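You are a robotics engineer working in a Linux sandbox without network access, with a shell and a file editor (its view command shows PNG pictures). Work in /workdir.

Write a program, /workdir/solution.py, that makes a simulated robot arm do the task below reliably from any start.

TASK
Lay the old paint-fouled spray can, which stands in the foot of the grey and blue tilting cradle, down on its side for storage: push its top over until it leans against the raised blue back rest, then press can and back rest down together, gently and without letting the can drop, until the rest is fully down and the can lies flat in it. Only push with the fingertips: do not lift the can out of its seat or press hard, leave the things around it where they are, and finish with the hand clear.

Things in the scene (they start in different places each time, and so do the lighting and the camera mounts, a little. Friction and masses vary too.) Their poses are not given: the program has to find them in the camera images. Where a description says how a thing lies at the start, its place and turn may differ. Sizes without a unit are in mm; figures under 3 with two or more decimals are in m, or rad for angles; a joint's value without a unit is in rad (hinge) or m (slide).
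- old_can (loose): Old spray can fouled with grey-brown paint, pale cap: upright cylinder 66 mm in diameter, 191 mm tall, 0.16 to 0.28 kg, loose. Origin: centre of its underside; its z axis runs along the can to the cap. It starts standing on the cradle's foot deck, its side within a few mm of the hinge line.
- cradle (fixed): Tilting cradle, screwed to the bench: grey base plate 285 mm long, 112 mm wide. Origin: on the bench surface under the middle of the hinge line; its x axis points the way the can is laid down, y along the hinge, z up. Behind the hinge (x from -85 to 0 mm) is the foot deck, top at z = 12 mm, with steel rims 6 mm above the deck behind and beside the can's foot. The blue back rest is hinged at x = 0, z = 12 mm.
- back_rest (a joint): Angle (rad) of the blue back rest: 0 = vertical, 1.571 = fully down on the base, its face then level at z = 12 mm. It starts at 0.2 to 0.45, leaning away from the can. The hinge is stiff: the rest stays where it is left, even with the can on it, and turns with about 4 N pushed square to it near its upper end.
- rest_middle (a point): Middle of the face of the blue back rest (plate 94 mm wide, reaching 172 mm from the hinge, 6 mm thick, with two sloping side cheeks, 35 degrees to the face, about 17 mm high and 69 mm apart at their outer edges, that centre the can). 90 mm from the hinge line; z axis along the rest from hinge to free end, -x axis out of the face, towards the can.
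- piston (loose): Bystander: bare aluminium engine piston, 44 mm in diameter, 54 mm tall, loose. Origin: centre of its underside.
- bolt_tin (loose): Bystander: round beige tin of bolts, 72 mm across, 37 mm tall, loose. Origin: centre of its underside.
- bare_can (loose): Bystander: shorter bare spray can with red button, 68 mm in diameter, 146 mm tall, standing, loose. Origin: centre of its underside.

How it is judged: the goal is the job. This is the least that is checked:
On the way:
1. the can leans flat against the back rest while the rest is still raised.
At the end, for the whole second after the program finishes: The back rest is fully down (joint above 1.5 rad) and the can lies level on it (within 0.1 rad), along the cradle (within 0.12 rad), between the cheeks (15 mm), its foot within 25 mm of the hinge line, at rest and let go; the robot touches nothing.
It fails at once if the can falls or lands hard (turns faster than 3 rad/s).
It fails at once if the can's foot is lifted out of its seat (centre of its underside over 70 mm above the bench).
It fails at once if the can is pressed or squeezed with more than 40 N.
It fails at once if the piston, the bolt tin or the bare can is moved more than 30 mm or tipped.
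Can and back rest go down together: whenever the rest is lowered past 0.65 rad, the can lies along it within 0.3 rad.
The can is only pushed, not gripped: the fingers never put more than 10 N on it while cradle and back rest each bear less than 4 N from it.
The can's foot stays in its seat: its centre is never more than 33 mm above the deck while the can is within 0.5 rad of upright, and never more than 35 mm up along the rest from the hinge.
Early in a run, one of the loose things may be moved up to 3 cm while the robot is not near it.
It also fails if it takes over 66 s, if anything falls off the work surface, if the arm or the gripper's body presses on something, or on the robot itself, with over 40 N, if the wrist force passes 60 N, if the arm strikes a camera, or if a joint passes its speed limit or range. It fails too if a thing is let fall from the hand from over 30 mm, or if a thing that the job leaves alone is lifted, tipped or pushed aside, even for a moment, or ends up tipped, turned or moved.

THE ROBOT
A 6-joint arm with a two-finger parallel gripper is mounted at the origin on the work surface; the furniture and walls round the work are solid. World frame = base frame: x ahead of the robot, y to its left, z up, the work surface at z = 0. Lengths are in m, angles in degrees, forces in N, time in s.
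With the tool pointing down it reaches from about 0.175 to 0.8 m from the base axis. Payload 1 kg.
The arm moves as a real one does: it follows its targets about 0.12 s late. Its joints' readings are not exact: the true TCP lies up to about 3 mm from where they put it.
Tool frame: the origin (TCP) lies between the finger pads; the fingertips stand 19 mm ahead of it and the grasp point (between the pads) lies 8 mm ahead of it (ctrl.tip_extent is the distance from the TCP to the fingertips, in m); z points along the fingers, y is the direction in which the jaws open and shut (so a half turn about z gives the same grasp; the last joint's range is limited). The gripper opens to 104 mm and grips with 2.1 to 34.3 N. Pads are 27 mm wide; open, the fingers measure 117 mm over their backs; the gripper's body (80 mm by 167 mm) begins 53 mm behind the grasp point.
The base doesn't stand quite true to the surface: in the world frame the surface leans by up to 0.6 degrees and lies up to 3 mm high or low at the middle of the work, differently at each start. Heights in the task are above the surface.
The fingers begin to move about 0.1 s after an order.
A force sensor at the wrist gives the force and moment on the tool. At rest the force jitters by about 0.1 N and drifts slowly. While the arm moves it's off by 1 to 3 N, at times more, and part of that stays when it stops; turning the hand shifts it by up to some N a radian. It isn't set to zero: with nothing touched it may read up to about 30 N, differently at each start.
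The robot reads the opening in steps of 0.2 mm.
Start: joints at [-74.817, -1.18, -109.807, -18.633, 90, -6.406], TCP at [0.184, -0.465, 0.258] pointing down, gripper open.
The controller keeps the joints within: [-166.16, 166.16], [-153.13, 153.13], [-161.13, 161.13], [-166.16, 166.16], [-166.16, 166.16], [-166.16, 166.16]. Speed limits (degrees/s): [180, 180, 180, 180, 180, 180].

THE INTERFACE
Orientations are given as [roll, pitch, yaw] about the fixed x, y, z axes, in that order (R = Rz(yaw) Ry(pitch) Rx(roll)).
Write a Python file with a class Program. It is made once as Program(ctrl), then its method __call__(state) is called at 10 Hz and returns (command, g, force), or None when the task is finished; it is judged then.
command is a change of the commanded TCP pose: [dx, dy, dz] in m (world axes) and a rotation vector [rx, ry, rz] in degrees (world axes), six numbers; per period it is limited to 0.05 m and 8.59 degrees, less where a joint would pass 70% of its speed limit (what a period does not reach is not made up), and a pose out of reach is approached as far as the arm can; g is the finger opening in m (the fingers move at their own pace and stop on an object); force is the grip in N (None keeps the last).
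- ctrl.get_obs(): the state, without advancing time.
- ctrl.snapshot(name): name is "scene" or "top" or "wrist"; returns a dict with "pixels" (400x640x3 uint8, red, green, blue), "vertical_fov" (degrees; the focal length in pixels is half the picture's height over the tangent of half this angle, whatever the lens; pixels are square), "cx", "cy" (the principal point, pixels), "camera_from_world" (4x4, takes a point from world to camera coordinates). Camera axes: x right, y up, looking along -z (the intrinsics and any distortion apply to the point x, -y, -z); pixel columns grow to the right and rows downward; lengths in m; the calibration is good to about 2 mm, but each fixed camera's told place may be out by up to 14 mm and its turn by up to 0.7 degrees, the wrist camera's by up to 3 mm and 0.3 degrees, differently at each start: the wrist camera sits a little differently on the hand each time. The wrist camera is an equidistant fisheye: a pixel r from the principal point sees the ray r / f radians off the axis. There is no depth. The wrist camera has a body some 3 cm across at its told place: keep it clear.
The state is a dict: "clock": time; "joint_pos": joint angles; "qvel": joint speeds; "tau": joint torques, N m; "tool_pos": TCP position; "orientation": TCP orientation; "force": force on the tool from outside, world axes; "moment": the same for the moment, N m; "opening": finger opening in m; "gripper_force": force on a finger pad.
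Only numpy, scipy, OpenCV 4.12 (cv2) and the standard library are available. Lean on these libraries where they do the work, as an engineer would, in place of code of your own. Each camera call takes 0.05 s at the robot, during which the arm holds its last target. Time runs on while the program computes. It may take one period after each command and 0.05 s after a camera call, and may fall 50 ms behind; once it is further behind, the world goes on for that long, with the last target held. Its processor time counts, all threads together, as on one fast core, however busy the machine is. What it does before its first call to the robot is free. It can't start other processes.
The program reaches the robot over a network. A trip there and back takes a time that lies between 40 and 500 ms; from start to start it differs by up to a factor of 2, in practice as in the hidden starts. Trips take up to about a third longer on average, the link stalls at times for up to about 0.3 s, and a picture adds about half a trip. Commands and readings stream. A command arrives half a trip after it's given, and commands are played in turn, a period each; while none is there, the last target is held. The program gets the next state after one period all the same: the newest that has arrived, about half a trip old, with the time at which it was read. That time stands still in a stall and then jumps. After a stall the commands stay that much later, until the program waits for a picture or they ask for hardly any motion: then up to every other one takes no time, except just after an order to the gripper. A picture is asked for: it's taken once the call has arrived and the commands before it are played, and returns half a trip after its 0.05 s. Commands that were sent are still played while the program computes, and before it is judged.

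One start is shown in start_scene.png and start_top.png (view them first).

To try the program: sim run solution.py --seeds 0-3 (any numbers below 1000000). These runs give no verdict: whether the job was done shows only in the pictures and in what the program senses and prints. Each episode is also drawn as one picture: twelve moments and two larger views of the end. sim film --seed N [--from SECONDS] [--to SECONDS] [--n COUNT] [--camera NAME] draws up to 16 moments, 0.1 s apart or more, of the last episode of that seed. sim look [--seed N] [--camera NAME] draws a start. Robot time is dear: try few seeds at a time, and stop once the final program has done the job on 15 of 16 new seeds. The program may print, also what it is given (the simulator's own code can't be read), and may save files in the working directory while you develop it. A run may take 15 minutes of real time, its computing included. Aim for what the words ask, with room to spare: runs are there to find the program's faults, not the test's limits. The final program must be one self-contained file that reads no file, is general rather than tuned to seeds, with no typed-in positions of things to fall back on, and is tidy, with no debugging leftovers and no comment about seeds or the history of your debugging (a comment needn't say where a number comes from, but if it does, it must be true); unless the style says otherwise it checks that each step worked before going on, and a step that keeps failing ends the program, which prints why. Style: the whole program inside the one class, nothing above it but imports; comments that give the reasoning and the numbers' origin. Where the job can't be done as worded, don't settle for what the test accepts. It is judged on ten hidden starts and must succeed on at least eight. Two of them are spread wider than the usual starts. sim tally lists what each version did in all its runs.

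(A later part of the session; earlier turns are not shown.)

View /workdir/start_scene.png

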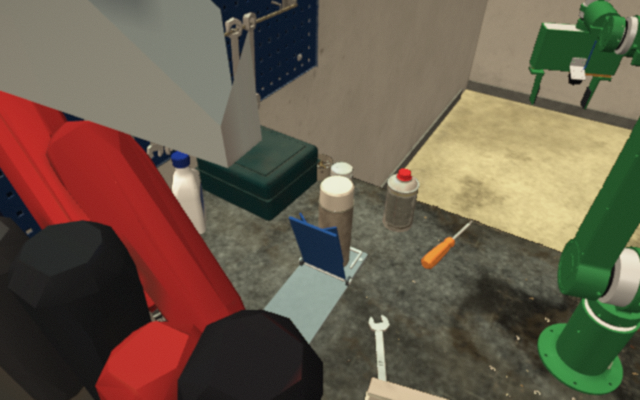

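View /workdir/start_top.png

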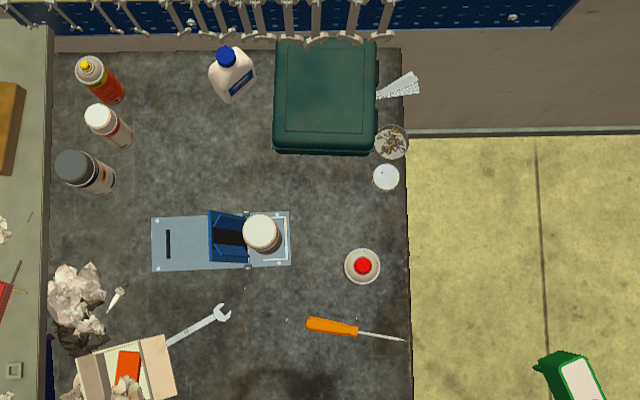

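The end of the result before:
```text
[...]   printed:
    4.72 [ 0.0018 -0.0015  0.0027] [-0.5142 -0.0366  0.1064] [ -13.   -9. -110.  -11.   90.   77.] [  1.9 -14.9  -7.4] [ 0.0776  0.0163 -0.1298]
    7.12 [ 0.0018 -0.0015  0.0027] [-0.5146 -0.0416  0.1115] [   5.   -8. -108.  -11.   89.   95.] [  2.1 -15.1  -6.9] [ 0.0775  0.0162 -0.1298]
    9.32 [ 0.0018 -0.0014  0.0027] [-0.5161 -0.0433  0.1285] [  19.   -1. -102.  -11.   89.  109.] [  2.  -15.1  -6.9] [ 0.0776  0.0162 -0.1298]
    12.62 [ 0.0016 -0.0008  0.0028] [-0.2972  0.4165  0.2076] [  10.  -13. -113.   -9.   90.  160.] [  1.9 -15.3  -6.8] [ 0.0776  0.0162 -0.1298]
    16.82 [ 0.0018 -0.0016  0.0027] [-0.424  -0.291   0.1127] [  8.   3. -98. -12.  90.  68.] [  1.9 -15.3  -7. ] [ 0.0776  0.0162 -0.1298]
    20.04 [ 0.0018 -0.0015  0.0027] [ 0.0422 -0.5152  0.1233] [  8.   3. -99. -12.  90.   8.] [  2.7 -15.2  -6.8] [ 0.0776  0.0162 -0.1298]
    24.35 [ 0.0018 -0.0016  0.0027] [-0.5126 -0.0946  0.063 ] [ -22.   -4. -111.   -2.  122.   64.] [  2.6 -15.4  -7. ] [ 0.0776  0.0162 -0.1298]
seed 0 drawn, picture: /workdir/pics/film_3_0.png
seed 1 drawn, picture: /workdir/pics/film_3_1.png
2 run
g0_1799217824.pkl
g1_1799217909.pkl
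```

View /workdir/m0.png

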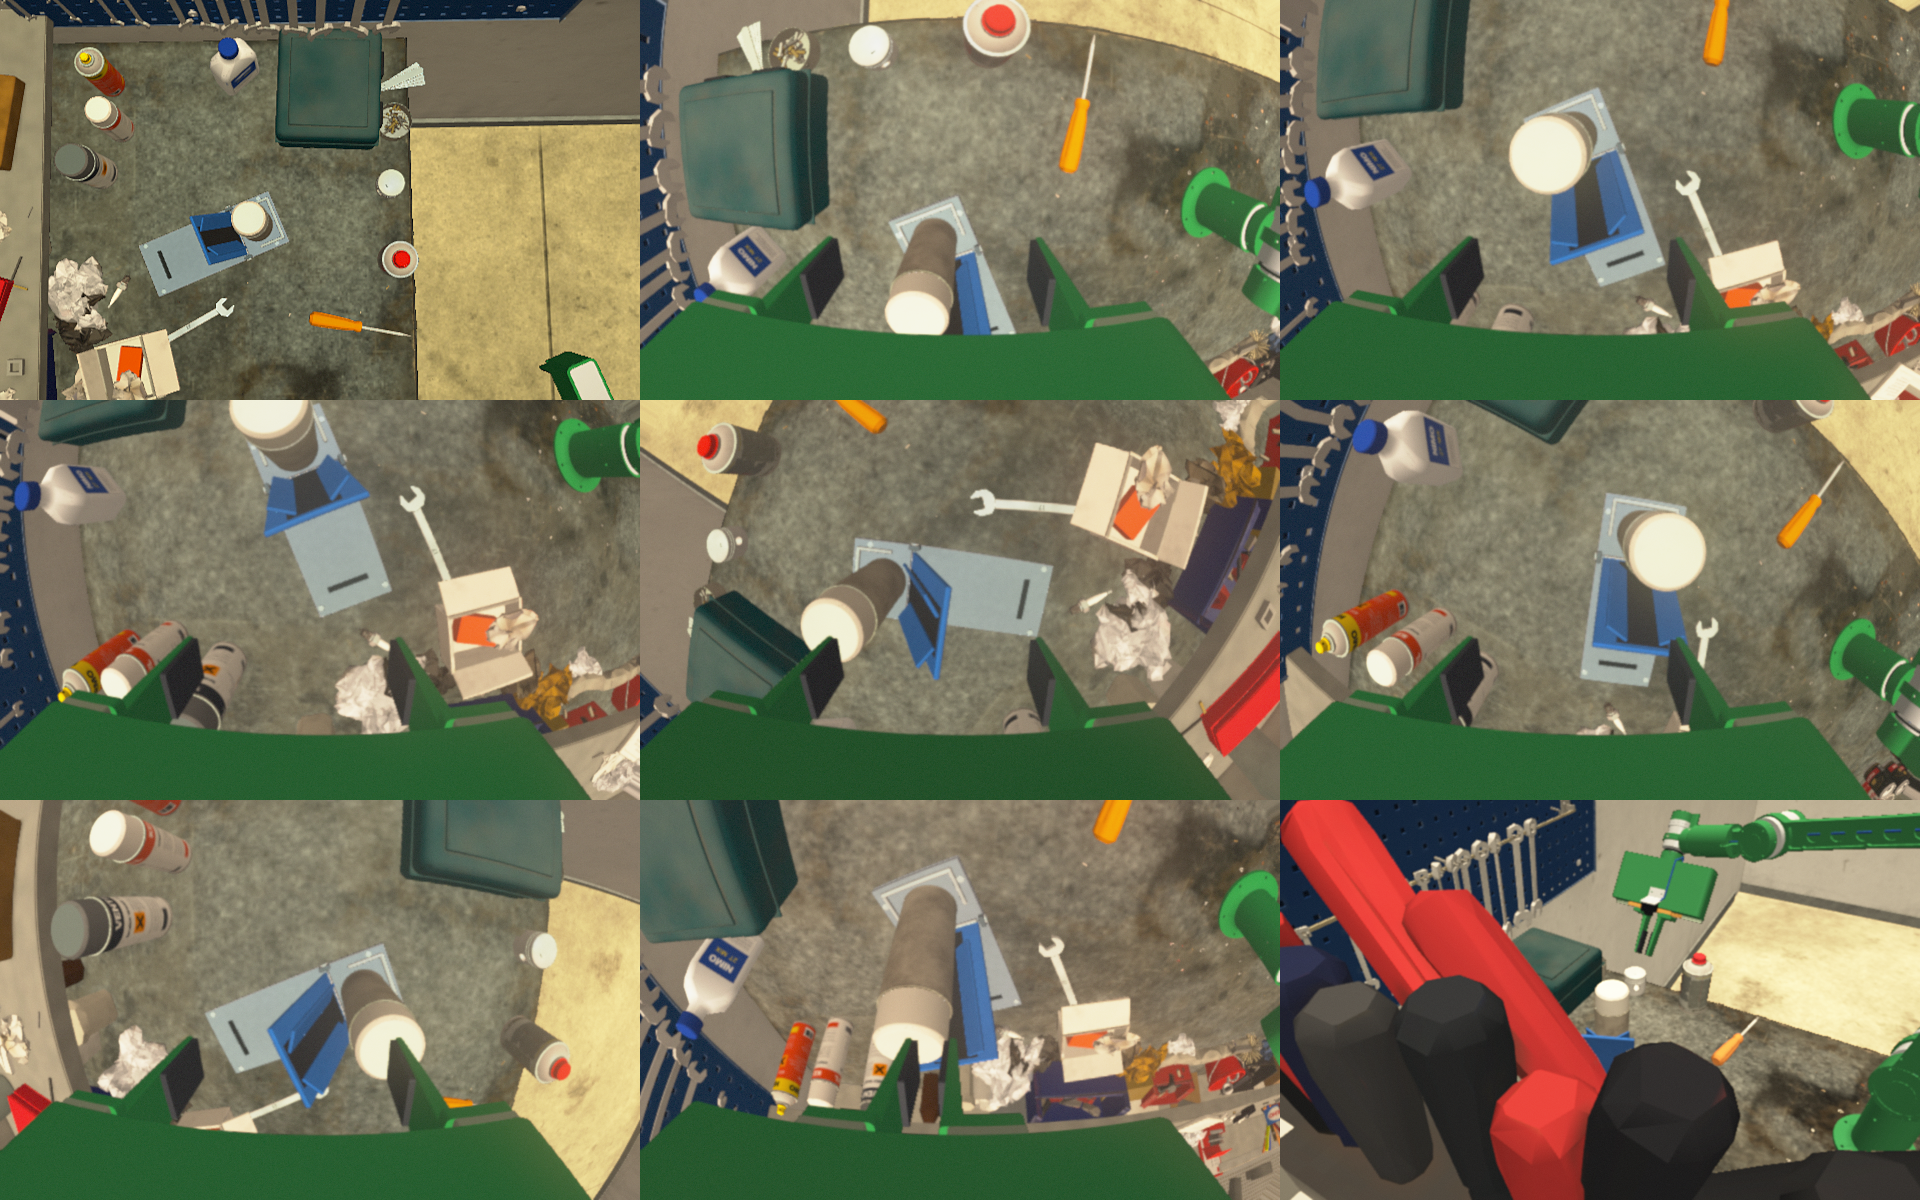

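```bash
cd /workdir; python3 -c "
import cv2,numpy as np,pickle,glob
D=pickle.load(open(glob.glob('d/g1*')[0],'rb'))
im=[d[0]['pixels'][...,::-1] for d in D]
c=[im[4][100:300,140:440],im[5][80:280,220:520],im[6][120:320,180:480],im[7][50:250,160:460],im[3][20:220,180:480],im[0][150:350,80:380]]
c=[cv2.resize(i,None,fx=3,fy=3,interpolation=cv2.INTER_CUBIC) for i in c]
cv2.imwrite('m.png',np.vstack([np.hstack(c[i:i+2]) for i in (0,2,4)]))"
```

View /workdir/m.png

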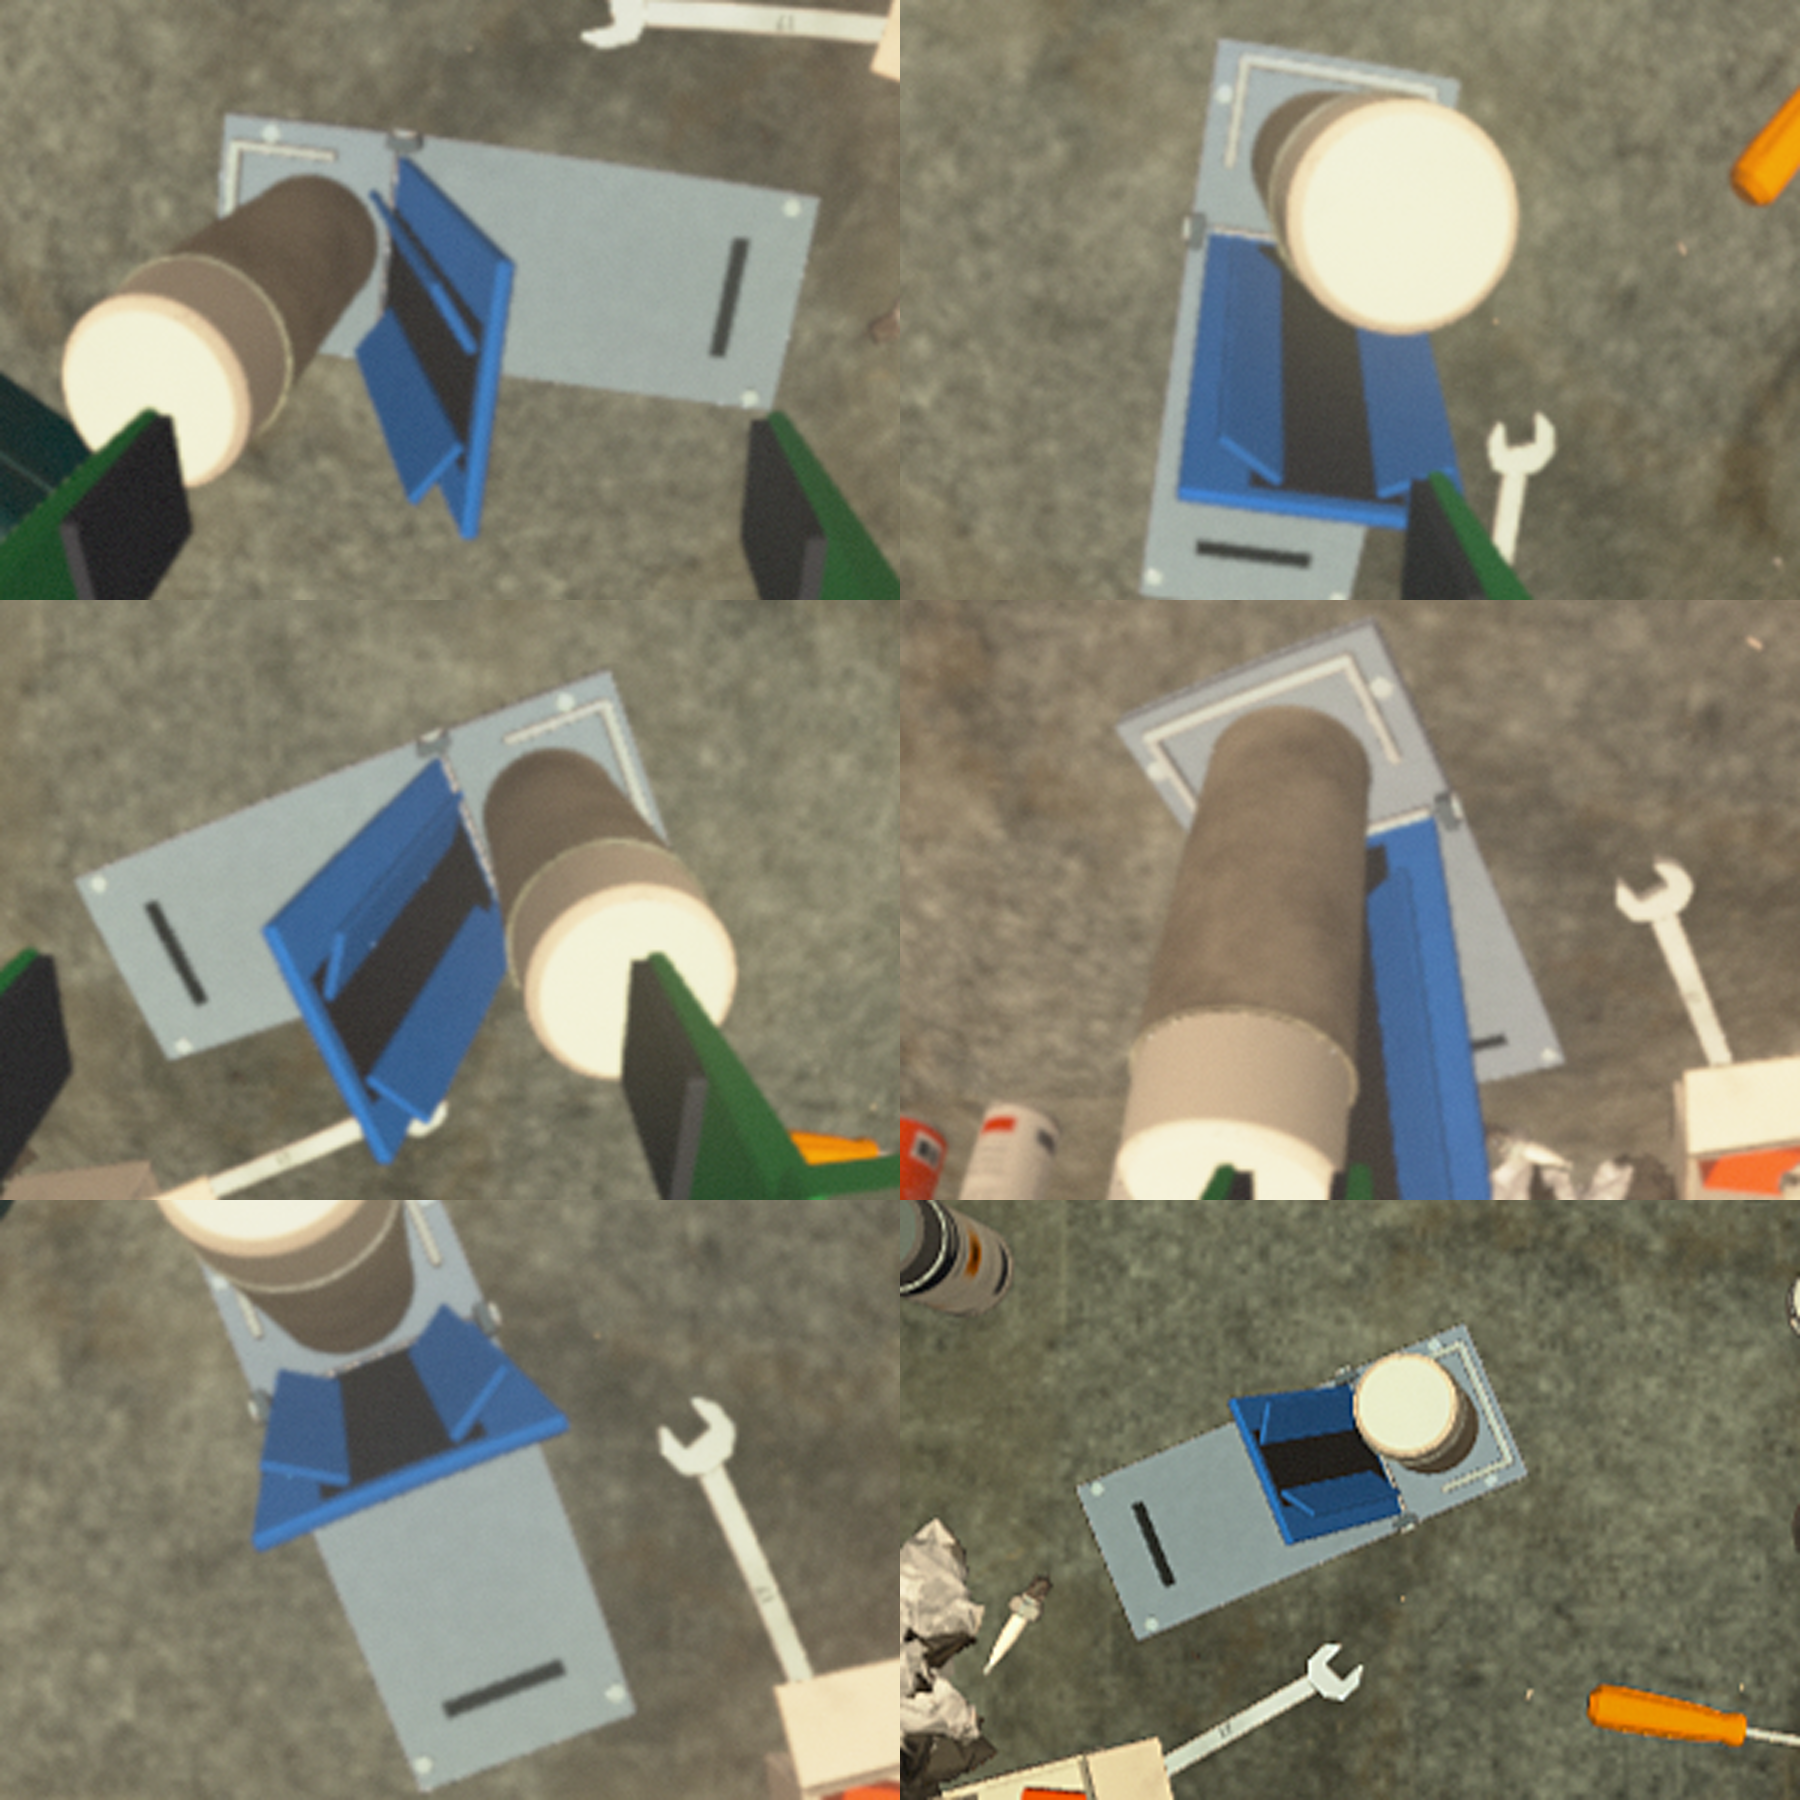

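```bash
cd /workdir; cat > solution.py <<'E'
import cv2
import numpy as np
from scipy.ndimage import map_coordinates
from scipy.optimize import least_squares
from scipy.spatial.transform import Rotation


class Program:
    """Tip the old can against the back rest and press both flat.

    The top camera finds the cradle roughly, and two wrist pictures fix cradle,
    rest and can to a few mm. The nearly shut fingertips then follow the circle
    that one spot on the can's back describes about the hinge, so that they
    neither slide on the can nor drag it from its seat. The last millimetres
    are felt with the force sensor.

    Lengths are in m and angles in rad. A cradle pose is (x, y, z, yaw) in the
    world; "local" points are in the cradle's frame.
    """

    # Sizes from the task description.
    CAN_RADIUS, CAN_HEIGHT = 0.033, 0.191
    PLATE_BACK, PLATE_FRONT, PLATE_HALF_WIDTH = -0.085, 0.200, 0.056
    DECK = 0.012
    REST_LENGTH, REST_HALF_WIDTH, REST_THICKNESS = 0.172, 0.047, 0.006
    PAD_HALF_WIDTH = 0.0135
    # The base plate's top can be no higher than the lowered rest's underside.
    PLATE_TOP = DECK - REST_THICKNESS

    class Failure(Exception):
        """A step did not work; the text says why."""

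    def __init__(self, ctrl):
        self.ctrl = ctrl

    # ---------------------------------------------------------------- geometry

    @staticmethod
    def to_world(cradle, local):
        return Rotation.from_euler("z", cradle[3]).apply(local) + cradle[:3]

    @classmethod
    def hinged(cls, angle, out, side, along):
        """Local point `out` from the face of a rest at `angle`, `along` from its hinge."""
        c, s = np.cos(angle), np.sin(angle)
        return np.stack(np.broadcast_arrays(along * s - out * c, side,
                                            cls.DECK + along * c + out * s), axis=-1)

    # ----------------------------------------------------------------- cameras

    def picture(self, name):
        view = dict(self.ctrl.snapshot(name))
        view["fisheye"] = name == "wrist"
        view["focal"] = len(view["pixels"]) / 2 / np.tan(np.radians(view["vertical_fov"]) / 2)
        view["eye"] = np.linalg.inv(view["camera_from_world"])[:3, 3]
        red, _, blue = cv2.split(cv2.GaussianBlur(view["pixels"].astype(np.float32), (0, 0), 0.7))
        # The bluish grey plate stands out from bench and brown can in the blue
        # channel, the cap in the red one, the rest in their difference.
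        view.update(red=red, blue=blue, blueness=blue - red)
        return view

    @staticmethod
    def project(view, points):
        pose = np.asarray(view["camera_from_world"])
        p = (points @ pose[:3, :3].T + pose[:3, 3]) * (1, -1, -1)
        off_axis = np.maximum(np.hypot(p[..., 0], p[..., 1]), 1e-9)
        scale = np.arctan2(off_axis, p[..., 2]) / off_axis if view["fisheye"] else 1 / p[..., 2]
        return p[..., :2] * (view["focal"] * scale)[..., None] + (view["cx"], view["cy"])

    @staticmethod
    def sample(image, pixels):
        """Image values at (column, row) places; NaN outside the picture."""
        return map_coordinates(image, [pixels[..., 1], pixels[..., 0]], order=1, cval=np.nan)

    def locate_roughly(self, view):
        """Cradle pose from the top picture: a pale rectangle with blue in its middle."""
        cell = 0.0025
        xs, ys = np.arange(0.1, 0.9, cell), np.arange(-0.6, 0.6, cell)  # ahead, within reach
        grid = np.stack(np.broadcast_arrays(xs[None], ys[:, None], self.PLATE_TOP), axis=-1)
        pixels = self.project(view, grid).astype(np.float32)
        pale, blueness = (cv2.remap(view[channel], pixels, None, cv2.INTER_LINEAR,
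                                    borderMode=cv2.BORDER_REPLICATE)
                          for channel in ("blue", "blueness"))
        # Log brightness does not mind the lighting. Even the steepest rest
        # fills a tenth of the 0.1 m square about the plate's middle.
        pale = np.log(pale + 20)
        near_blue = cv2.blur((blueness > 40).astype(np.float32), (40, 40)) > 0.05

        length = self.PLATE_FRONT - self.PLATE_BACK
        u, v = np.meshgrid(*[np.arange(-65, 66) * cell] * 2)
        best = (-np.inf,)
        for yaw in np.radians(np.arange(0, 180, 3)):
            c, s = np.cos(yaw), np.sin(yaw)
            depth = np.minimum(length / 2 - abs(u * c + v * s),
                               self.PLATE_HALF_WIDTH - abs(v * c - u * s))
            inner, outer = (depth > 0) & (depth < 0.008), (depth < 0) & (depth > -0.008)
            score = cv2.filter2D(pale, -1, np.float32(inner / inner.sum() - outer / outer.sum()))
            _, peak, _, (col, row) = cv2.minMaxLoc(score, near_blue.astype(np.uint8))
            best = max(best, (peak, xs[col], ys[row], yaw))
        contrast, x, y, yaw = best
        self.dbg = contrast
        if contrast < 0.12:
            raise self.Failure("the top camera does not show the cradle")

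        # The rectangle fits either way round: the foot is the end with the cap.
        middle = self.PLATE_BACK + length / 2
        poses = [np.array([x - middle * np.cos(a), y - middle * np.sin(a), 0, a])
                 for a in (yaw, yaw - np.pi)]
        cap = self.ring((-self.CAN_RADIUS, 0), 0.012, self.DECK + self.CAN_HEIGHT)[0]
        return max(poses, key=lambda pose: np.mean(
            self.sample(view["red"], self.project(view, self.to_world(pose, cap)))))

    # ----------------------------------------------------------- outline fitting
    # An outline is (points, tangents, directions to its brighter side), all local.

    @staticmethod
    def lines(*edges):
        """Outline of straight edges, each (start, end, brighter side, number of points)."""
        parts = []
        for start, end, bright, count in edges:
            points = np.linspace(start, end, count + 2)[1:-1]
            tangent = np.subtract(end, start) / np.linalg.norm(np.subtract(end, start))
            parts.append(np.broadcast_arrays(points, tangent, np.asarray(bright, float)))
        return np.concatenate(parts, axis=1)

    @staticmethod
    def ring(centre, radius, height):
        """Outline of a level circle that is brighter outside."""
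        turn = np.linspace(0, 2 * np.pi, 48, endpoint=False)
        radial = np.column_stack([np.cos(turn), np.sin(turn), 0 * turn])
        return np.array([radial * radius + (*centre, height), np.cross((0, 0, 1), radial), radial])

    def plate_outline(self):
        back, front, w = self.PLATE_BACK, self.PLATE_FRONT, self.PLATE_HALF_WIDTH
        edges = [((back, -w, self.DECK), (back, w, self.DECK), (1, 0, 0), 20),
                 ((front, -w, self.PLATE_TOP), (front, w, self.PLATE_TOP), (-1, 0, 0), 20)]
        for y in (-w, w):
            edges += [((back, y, self.DECK), (-0.01, y, self.DECK), (0, -y, 0), 10),
                      ((0.01, y, self.PLATE_TOP), (front, y, self.PLATE_TOP), (0, -y, 0), 30)]
        return self.lines(*edges)

    def rest_outline(self, angle):
        """Sides and free end of the rest, taken halfway through its thickness."""
        w = self.REST_HALF_WIDTH
        (low_a, top_a), (low_b, top_b) = (
            self.hinged(angle, -self.REST_THICKNESS / 2, y, np.array([0.02, self.REST_LENGTH]))
            for y in (-w, w))
        return self.lines((low_a, top_a, (0, 1, 0), 20), (low_b, top_b, (0, -1, 0), 20),
                          (top_a, top_b, low_a - top_a, 20))

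    def in_picture(self, view, cradle, outline):
        """Pixels of an outline and its unit normals there, pointing to the brighter side."""
        points, tangents, bright = outline
        at, ahead, aside = (self.project(view, self.to_world(cradle, p))
                            for p in (points, points + 1e-3 * tangents, points + 1e-3 * bright))
        normals = (ahead - at)[:, ::-1] * (1, -1)
        normals *= np.sign(np.sum(normals * (aside - at), axis=1))[:, None]
        return at, normals / np.maximum(np.linalg.norm(normals, axis=1), 1e-9)[:, None]

    def edge_strength(self, image, at, normals, reach):
        """Rise in brightness over 2 px, every half pixel within `reach` px along each normal."""
        offsets = np.arange(-reach - 1, reach + 1.1, 0.5)
        profile = self.sample(image, at[:, None] + offsets[:, None] * normals[:, None])
        return offsets[2:-2], np.nan_to_num(profile[:, 4:] - profile[:, :-4])

    def support(self, views, channel, cradle, outline, reach=1):
        """Share of an outline's points with an edge nearby, over all views."""
        return np.mean([self.edge_strength(view[channel], *self.in_picture(view, cradle, outline),
                                           reach)[1].max(axis=1) > self.EDGE for view in views])

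    def fit(self, views, channel, model, guess, reaches):
        """Move `guess` until model(guess, view) = (cradle, outline) lies on the edges.

        Each round seeks the strongest edge within a shorter reach (px). Hidden
        points find no edge or a wrong one, which the robust loss discounts.
        """
        for reach in reaches:
            matches = []
            for view in views:
                at, normals = self.in_picture(view, *model(guess))
                offsets, strength = self.edge_strength(view[channel], at, normals, reach)
                edge = at + offsets[strength.argmax(axis=1), None] * normals
                matches.append((view, edge, normals * (strength.max(axis=1) > self.EDGE)[:, None]))

            def misfit(params):
                cradle, outline = model(params)
                points = self.to_world(cradle, outline[0])
                return np.concatenate([np.sum((self.project(view, points) - edge) * normals, axis=1)
                                       for view, edge, normals in matches])

            guess = least_squares(misfit, guess, loss="cauchy", f_scale=max(reach / 4, 1),
                                  x_scale=0.01, max_nfev=12).x
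        return guess
    EDGE = 10
E
cat > t1.py <<'E'
import pickle,glob,cv2,numpy as np,time
from solution import Program
np.set_printoptions(precision=4,suppress=True)
class C:
    def snapshot(s,n): return s.v
c=C();P=Program(c)
def V(v,n): c.v=v; return P.picture(n)
def draw(im,v,cr,o,col):
    for p in P.project(v,P.to_world(cr,o[0])): cv2.circle(im,tuple(np.int32((p+.5)*2*4-2)),4,col,-1,shift=2)
def big(v): return cv2.resize(v['pixels'][...,::-1],None,fx=2,fy=2,interpolation=cv2.INTER_CUBIC)
if __name__=='__main__':
  t0=pickle.load(open(glob.glob('d/g0*')[0],'rb'))['top']
  for f in [f'pics/look_{i}.png' for i in range(1,9)]+['start_top.png']:
    v=V(dict(t0,pixels=cv2.imread(f)[...,::-1]),'top'); t=time.time(); cr=P.locate_roughly(v); print(cr,np.degrees(cr[3]),P.dbg,time.time()-t)
  D=pickle.load(open(glob.glob('d/g1*')[0],'rb'))
  cr=P.locate_roughly(V(D[0][0],'top'));print(cr)
  W=[V(d[0],'wrist') for d in D[1:8]]
  po=P.plate_outline()
  for w in W:
    print(P.fit([w],'blue',lambda q:(q,po),cr,(20,10,5,3)))
  t=time.time();cr=P.fit(W,'blue',lambda q:(q,po),cr,(20,10,5,3));print(cr,time.time()-t,[P.support([w],'blue',cr,po) for w in W])
  A=np.arange(0.1,1.6,0.02);S=[P.support(W,'blueness',cr,P.rest_outline(a),2) for a in A];print(np.round(S,2))
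  a=P.fit(W,'blueness',lambda q:(cr,P.rest_outline(q[0])),[A[np.argmax(S)]],(6,4));print(a)
  xy=P.fit(W,'blue',lambda q:(cr,P.ring(q,0.033,0.012)),[-.035,0],(6,4,2));print(xy)
  ims=[]
  for w in W[1:]:
    im=big(w);draw(im,w,cr,po,(0,0,255));draw(im,w,cr,P.rest_outline(a[0]),(0,255,255));draw(im,w,cr,P.ring(xy,.033,.012),(0,255,0));draw(im,w,cr,P.ring(xy,.033,.203),(0,255,0));draw(im,w,cr,P.ring(xy,.033,.012+.15),(255,0,255));ims.append(im[50:650,300:950])
  cv2.imwrite('m.png',np.vstack([np.hstack(ims[:3]),np.hstack(ims[3:])]))
E
OMP_NUM_THREADS=1 python3 t1.py
```

View /workdir/m.png

```text
[0.5174 0.0645 0.     1.8326] 105.00000000000001 0.4627299904823303 2.0472819805145264
[0.5059 0.1125 0.     1.9897] 114.00000000000001 0.41521015763282776 1.716804027557373
[0.5641 0.0825 0.     1.1519] 66.0 0.40268418192863464 1.6877076625823975
[0.574  0.0103 0.     1.4661] 84.0 0.4535078704357147 1.7770142555236816
[ 0.48   -0.0275  0.      1.5708] 90.0 0.45171645283699036 1.842587947845459
[0.5545 0.0426 0.     1.5184] 87.0 0.3454596698284149 1.705458164215088
[0.5066 0.115  0.     1.1519] 66.0 0.3341308534145355 1.6704027652740479
[ 0.542  -0.0149  0.      1.5184] 87.0 0.3675462007522583 1.6662535667419434
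[0.4905 0.0951 0.     1.6232] 93.0 0.3923070728778839 1.6111111640930176
[0.4631 0.1038 0.     1.9373]
[ 0.4763  0.0934 -0.0107  1.952 ]
[0.4747 0.0903 0.0005 1.9509]
[ 0.4731  0.0904 -0.001   1.9482]
[0.4754 0.088  0.0001 1.9504]
[0.4726 0.0908 0.0004 1.9476]
[0.4708 0.0901 0.0004 1.9474]
[ 0.4711  0.1005 -0.0064  1.9553]
[0.4738 0.0899 0.0013 1.9503] 0.05915045738220215 [np.float64(0.5833333333333334), np.float64(0.7583333333333333), np.float64(0.7416666666666667), np.float64(0.7916666666666666), np.float64(0.7666666666666667), np.float64(0.775), np.float64(0.6583333333333333)]
[0.32 0.32 0.31 0.33 0.35 0.4  0.45 0.53 0.57 0.6  0.56 0.62 0.75 0.71
 0.59 0.4  0.34 0.3  0.27 0.25 0.23 0.21 0.19 0.19 0.18 0.17 0.17 0.17
 0.16 0.16 0.16 0.2  0.21 0.21 0.21 0.22 0.21 0.23 0.23 0.24 0.24 0.23
 0.23 0.25 0.25 0.26 0.26 0.27 0.27 0.28 0.28 0.27 0.27 0.27 0.28 0.27
 0.25 0.25 0.26 0.26 0.26 0.22 0.18 0.19 0.2  0.2  0.19 0.2  0.2  0.19
 0.15 0.12 0.11 0.12 0.12]
[0.347]
[-0.0364 -0.0007]
```

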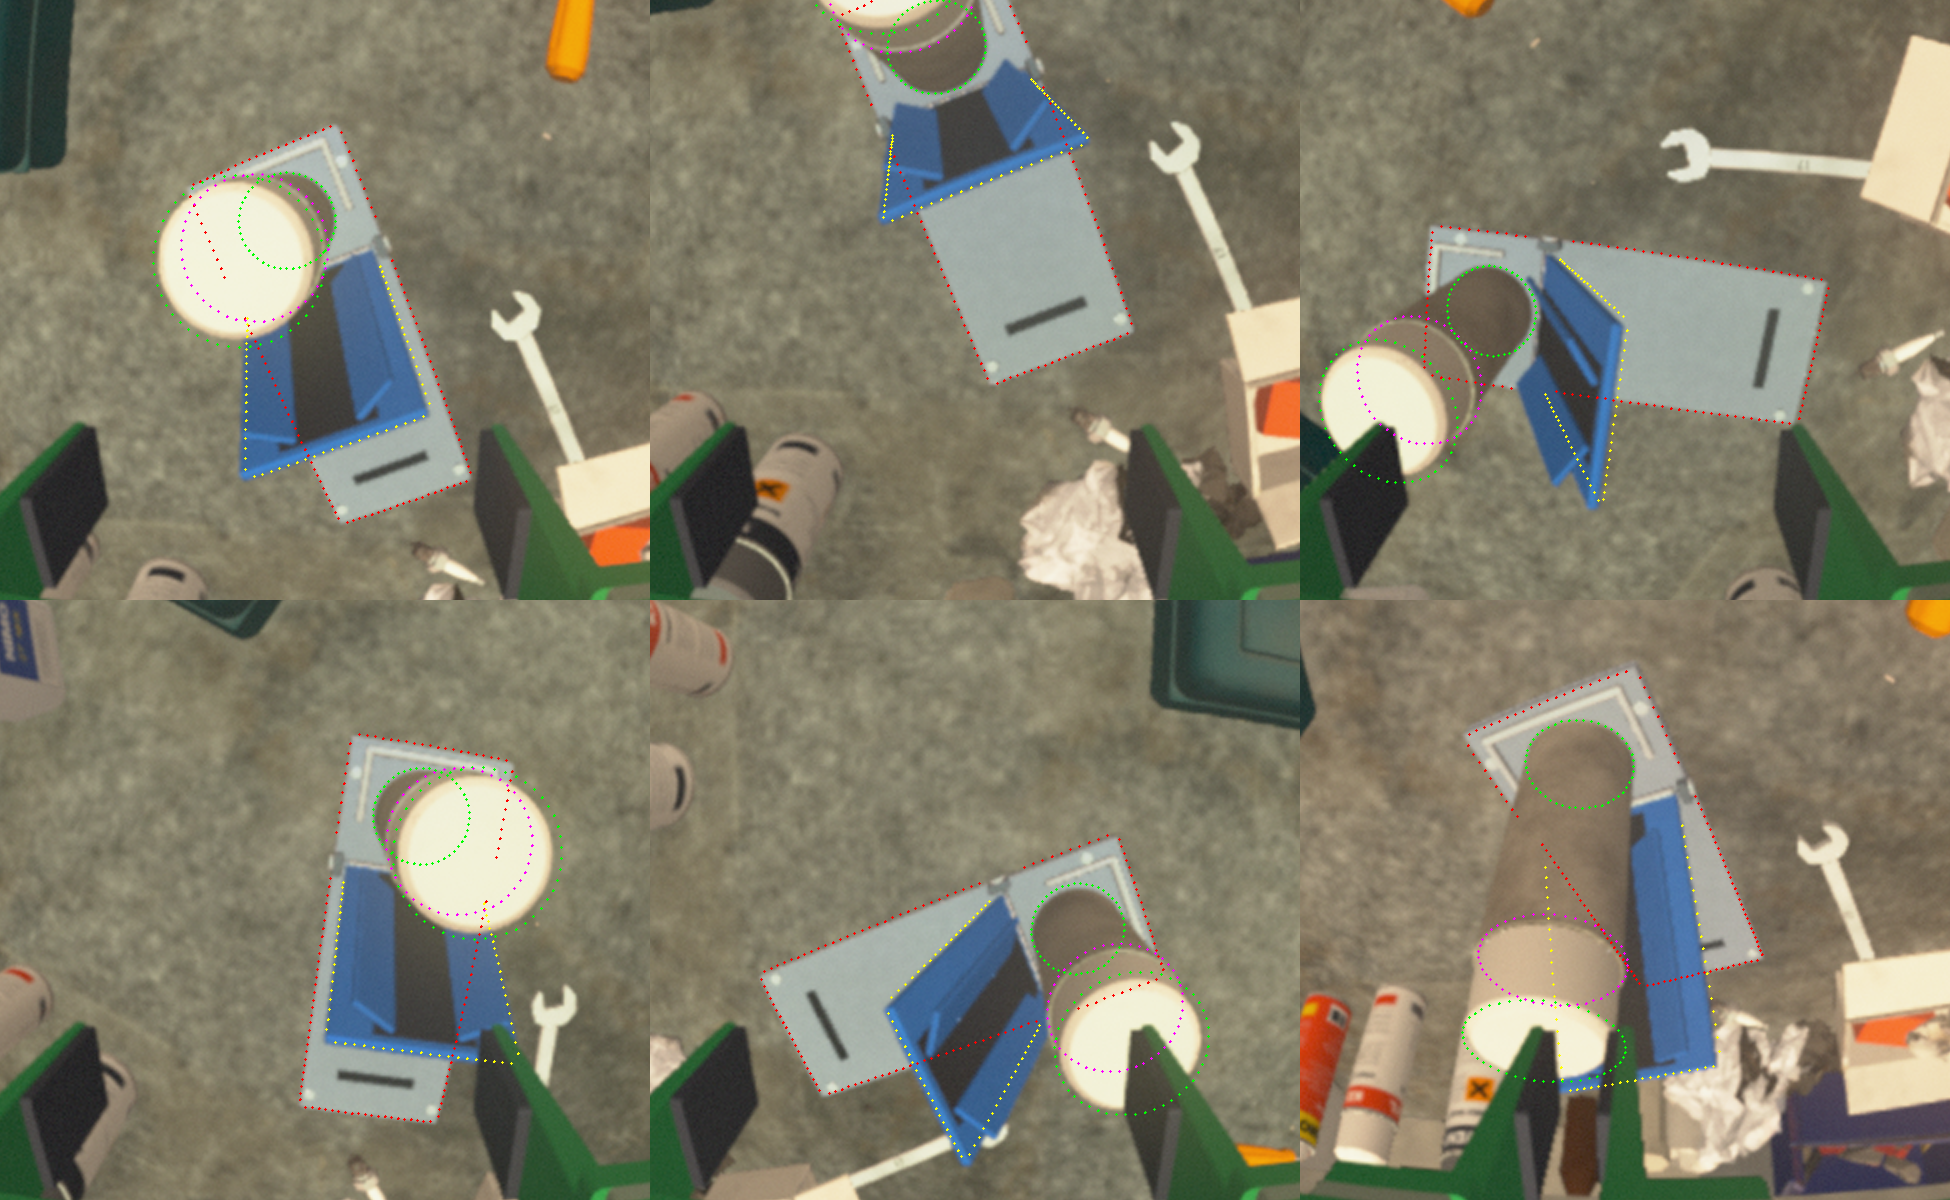

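```bash
cd /workdir; python3 - <<'E'
s=open('solution.py').read()
s=s.replace("    EDGE = 10\n","")
s=s.replace("        self.dbg = contrast\n","")
s=s.replace('''    class Failure(Exception):''','''    EDGE = 10  # grey levels over 2 px that count as an edge
    PERIOD = 0.1  # s between commands

    # The fingertips push here on the can: below the cap's seam (0.15 in the
    # pictures) and well short of the rest's end, beyond which a push would
    # lever the foot up. The hinge's 4 N at 0.172 become about 5 N.
    PUSH_HEIGHT = 0.14
    # Slightly parted, the two fingertips straddle the can and keep it from
    # rolling aside, yet stand far too close together to grip it.
    OPENING, GRIP = 0.014, 15.0
    # Leaning the hand puts only its tips on the upright can, with the gripper's
    # body clear of the cap and some 30 mm higher than the 146 mm bare can.
    HAND_LEAN = np.radians(30)
    TRAVEL_HEIGHT = 0.27  # of the fingertips; the can's top is at 0.203
    FORCE_LIMIT = 22.0  # N: four times what the hinge needs, about half what is allowed

    class Failure(Exception):''')
s=s.replace('''        self.ctrl = ctrl

''','''        self.ctrl = ctrl
        self.state = None
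        self.position = self.rotation = None  # commanded TCP pose
        self.force_zero = None
        self.steps = self.run()

    def __call__(self, state):
        self.state = state
        command = next(self.steps, None)
        return None if command is None else (command, self.OPENING, self.GRIP)

''',1)
s=s.replace("cell = 0.0025","cell = 0.004").replace("(40, 40)","(25, 25)").replace("np.arange(-65, 66)","np.arange(-42, 43)")
s=s.replace('''taken halfway through its thickness."""''','''at the back of its plate."""''').replace("-self.REST_THICKNESS / 2, y","-self.REST_THICKNESS, y")
s+='''
    def measure_rest(self, views, cradle):
        angles = np.arange(0.1, 1.62, 0.02)
        shares = [self.support(views, "blueness", cradle, self.rest_outline(a), 2) for a in angles]
        if max(shares) < 0.4:
            raise self.Failure("the wrist camera does not show the back rest")
        return self.fit(views, "blueness", lambda p: (cradle, self.rest_outline(p[0])),
                        [angles[np.argmax(shares)]], (5, 3))[0]

    def measure_start(self, views, cradle):
        """Cradle pose, rest angle and local place of the standing can."""
        plate = self.plate_outline()
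        # The top camera can be out by 30 mm, which is 25 px in these views.
        cradle = self.fit(views, "blue", lambda p: (p, plate), cradle, (26, 14, 7, 3))
        if self.support(views, "blue", cradle, plate) < 0.5 or abs(cradle[2]) > 0.015:
            raise self.Failure("the cradle's outline does not fit the wrist pictures")

        def foot(centre):
            return cradle, self.ring(centre, self.CAN_RADIUS, self.DECK)

        can = self.fit(views, "blue", foot, [-self.CAN_RADIUS, 0], (9, 5, 3))
        if self.support(views, "blue", *foot(can)) < 0.25:
            raise self.Failure("the can does not stand in the cradle's foot")
        return cradle, self.measure_rest(views, cradle), can

    # ------------------------------------------------------------------ motion
    # Motions are generators that yield one command per period.

    def hand(self, cradle, tip, lean=0.0):
        """TCP pose with the fingertips' leading corner at the local point `tip`.

        The jaws open across the cradle and the camera trails, away from the
        can's top. `lean` swings the fingers forward from straight down.
        """
        rotation = Rotation.from_euler("yz", [np.pi - lean, cradle[3]])
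        corner = rotation.apply((-self.PAD_HALF_WIDTH, 0, self.ctrl.tip_extent))
        return self.to_world(cradle, tip) - corner, rotation

    def step_to(self, position, rotation):
        command = np.r_[position - self.position,
                        (rotation * self.rotation.inv()).as_rotvec(degrees=True)]
        self.position, self.rotation = position, rotation
        return command

    def hold(self, seconds):
        for _ in range(round(seconds / self.PERIOD)):
            yield np.zeros(6)

    def ramp(self, seconds):
        """Progress from 0 to 1 per period, starting and stopping softly."""
        count = max(int(np.ceil(seconds / self.PERIOD)), 4)
        return (1 - np.cos(np.pi * np.arange(1, count + 1) / count)) / 2

    def move(self, position, rotation, speed=0.2):
        """Straight move at a mean `speed`, turning by at most 0.6 rad/s on average."""
        start, start_rotation = self.position, self.rotation
        turn = (rotation * start_rotation.inv()).as_rotvec()
        seconds = max(np.linalg.norm(position - start) / speed, np.linalg.norm(turn) / 0.6)
        for part in self.ramp(seconds):
            yield self.step_to(start + part * (position - start),
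                               Rotation.from_rotvec(part * turn) * start_rotation)

    def lag(self):
        return np.linalg.norm(self.position - self.state["tool_pos"])

    def settle(self):
        """Wait until the readings, late by a network trip, show the arm at its target."""
        for _ in range(30):
            yield np.zeros(6)
            if self.lag() < 0.001 and np.max(np.abs(self.state["qvel"])) < 0.6:
                return
        if self.lag() > 0.005:
            raise self.Failure("the arm does not reach its target")

    def look(self, cradle, x, aside):
        """Wrist picture with the fingertips over local `x`, `aside` towards the robot."""
        towards_robot = np.sign(cradle[0] * np.sin(cradle[3]) - cradle[1] * np.cos(cradle[3]))
        yield from self.move(*self.hand(cradle, (x, aside * towards_robot, self.TRAVEL_HEIGHT)))
        yield from self.settle()
        return self.picture("wrist")

    # ----------------------------------------------------------------- pushing

    def push_pose(self, cradle, can, angle, clearance=0.0):
        """Hand pose `clearance` off the pushing spot of the can tilted by `angle`."""
        # The can turns about its foot's front edge. The cheeks centre it on
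        # its way to the rest, and the hand is upright before the last stretch.
        side = np.interp(angle, (0, 0.4), (can[1], 0))
        lean = np.interp(angle, (0, 1.2), (self.HAND_LEAN, 0))
        back = self.CAN_RADIUS + np.sqrt(self.CAN_RADIUS ** 2 - (self.OPENING / 2) ** 2)
        tip = self.hinged(angle, back + clearance, side, self.PUSH_HEIGHT)
        return self.hand(cradle, tip + (can[0] + self.CAN_RADIUS, 0, 0), lean)

    def load(self):
        """Force on the hand since it was last known to be free; too much ends the job."""
        force = self.state["force"] - self.force_zero
        if np.linalg.norm(force) > self.FORCE_LIMIT:
            raise self.Failure("the can meets too much resistance")
        return force

    def touch_can(self, cradle, can, angle):
        """Come down 20 mm off the pushing spot, zero the force sensor and close in."""
        position, rotation = self.push_pose(cradle, can, angle, clearance=0.02)
        yield from self.move(np.r_[position[:2], self.position[2]], rotation)
        yield from self.move(position, rotation, speed=0.1)
        yield from self.settle()
        self.force_zero = self.state["force"].copy()
        yield from self.move(*self.push_pose(cradle, can, angle), speed=0.02)

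    def swing(self, cradle, can, start, end, rate):
        """Push the can between two tilts at a mean `rate`; returns the loads felt."""
        loads = []
        for part in self.ramp((end - start) / rate):
            yield self.step_to(*self.push_pose(cradle, can, start + part * (end - start)))
            loads.append(self.load())
        for command in self.settle():
            yield command
            loads.append(self.load())
        return np.array(loads)

    def press_home(self, cradle, can, angle, sliding_force):
        """Creep on until the rest's stop adds clearly to the hinge's `sliding_force`."""
        while self.load()[2] < sliding_force + 6:
            if angle > np.pi / 2 + 0.01 / self.PUSH_HEIGHT:
                raise self.Failure("no stop felt under the can")
            if self.lag() < 0.0012:
                angle += 0.0003 / self.PUSH_HEIGHT
            yield self.step_to(*self.push_pose(cradle, can, angle))
        print("stop", angle)

    def withdraw(self):
        """Take the fingertips straight back, then up to travel height."""
        yield from self.move(self.position + self.rotation.apply((0, 0, -0.02)), self.rotation, 0.03)
        height = self.TRAVEL_HEIGHT + self.ctrl.tip_extent
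        yield from self.move(np.r_[self.position[:2], height], self.rotation)

    # ----------------------------------------------------------------- the job

    def lay_down(self):
        cradle = self.locate_roughly(self.picture("top"))
        yield from self.hold(0.3)
        self.position = np.array(self.state["tool_pos"])
        self.rotation = Rotation.from_euler("xyz", self.state["orientation"], degrees=True)

        views = []
        for x, aside in ((0.17, 0.09), (0.08, -0.05)):
            views.append((yield from self.look(cradle, x, aside)))
        cradle, rest, can = self.measure_start(views, cradle)
        print(cradle, rest, can)

        yield from self.touch_can(cradle, can, 0)
        leaning = rest + 0.09
        loads = yield from self.swing(cradle, can, 0, leaning, 0.12)
        yield from self.hold(0.5)
        nearly_down = np.pi / 2 - 0.01 / self.PUSH_HEIGHT
        loads = yield from self.swing(cradle, can, leaning, nearly_down, 0.15)
        yield from self.press_home(cradle, can, nearly_down, np.median(loads[-20:, 2]))
        yield from self.withdraw()
        view = yield from self.look(cradle, 0.17, 0.05)
        print(self.measure_rest([view], cradle))

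    def run(self):
        try:
            yield from self.lay_down()
        except self.Failure as failure:
            print(f"Stopped: {failure}.")
            if self.force_zero is not None:
                yield from self.withdraw()
'''
open('solution.py','w').write(s)
E
cat > wrap.txt <<'E'

import pickle, time, os
Base=Program
class Program(Base):
    def __init__(s,ctrl):
        super().__init__(ctrl); s.log=[]; s.pics=[]; s.meas=None; np.set_printoptions(precision=4,suppress=True)
    def picture(s,n):
        v=super().picture(n); s.pics.append({k:x for k,x in v.items() if k not in('red','blue','blueness')}); return v
    def measure_start(s,v,c):
        s.meas=super().measure_start(v,c); print('rough',c,'fine',s.meas); return s.meas
    def __call__(s,st):
        r=super().__call__(st)
        g=s.steps;names=[]
        while g is not None and hasattr(g,'gi_code'): names.append(g.gi_code.co_name); g=g.gi_yieldfrom
        s.log.append(dict(st=st,cmd=s.position,zero=s.force_zero,ph='/'.join(names[2:])))
        if r is None:
            s.picture('top'); s.picture('scene')
            n='%+.3f'%s.pics[0]['eye'][0]+'_%d'%s.pics[0]['pixels'].sum()
            pickle.dump((s.log,s.pics,s.meas),open(f'/workdir/d/r{n}.pkl','wb')); print('log',n)
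        return r
E
cat > show.py <<'E'
import pickle,sys,numpy as np
np.set_printoptions(precision=2,suppress=True,linewidth=200)
from scipy.spatial.transform import Rotation as R
log,pics,meas=pickle.load(open(sys.argv[1],'rb'))
cr=meas[0];Ri=R.from_euler('z',-cr[3])
for i,l in enumerate(log):
    if l['zero'] is None: continue
    if i%3 and 'press' not in l['ph'] and 'press' not in log[i-12]['ph']: continue
    st=l['st'];print(i,'%.2f'%st['clock'],l['ph'],Ri.apply(l['cmd']-cr[:3])*1e3,Ri.apply(st['tool_pos']-l['cmd'])*1e3,Ri.apply(st['force']-l['zero']),'%.1f %.1f'%(st['opening']*1e3,st['gripper_force']))
E
cat solution.py wrap.txt > dbg.py; sim run dbg.py --seeds 1; python3 show.py $(ls -t d/r*|head -1)
```

```text
seed 1: stopped at 66.00 s: out of time (66.0 s, 0.62 s of it while the program computed)
  peaks (forces smoothed over 0.04 s; joint_speed as a share of its limit): {'wrist_N': 4.57, 'joint_speed': 0.37}
  printed:
    rough [0.4606 0.1063 0.     1.9373] fine (array([ 0.4729,  0.09  , -0.0002,  1.9475]), np.float64(0.3236012579729701), array([-0.037 , -0.0011]))
    [ 0.4729  0.09   -0.0002  1.9475] 0.3236012579729701 [-0.037  -0.0011]
seed 1 drawn, picture: /workdir/pics/film_4_1.png
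1 run
ls: cannot access 'd/r*': No such file or directory
Traceback (most recent call last):
  File "/workdir/show.py", line 4, in <module>
    log,pics,meas=pickle.load(open(sys.argv[1],'rb'))
                                   ~~~~~~~~^^^
IndexError: list index out of range
```

View /workdir/pics/film_4_1.png

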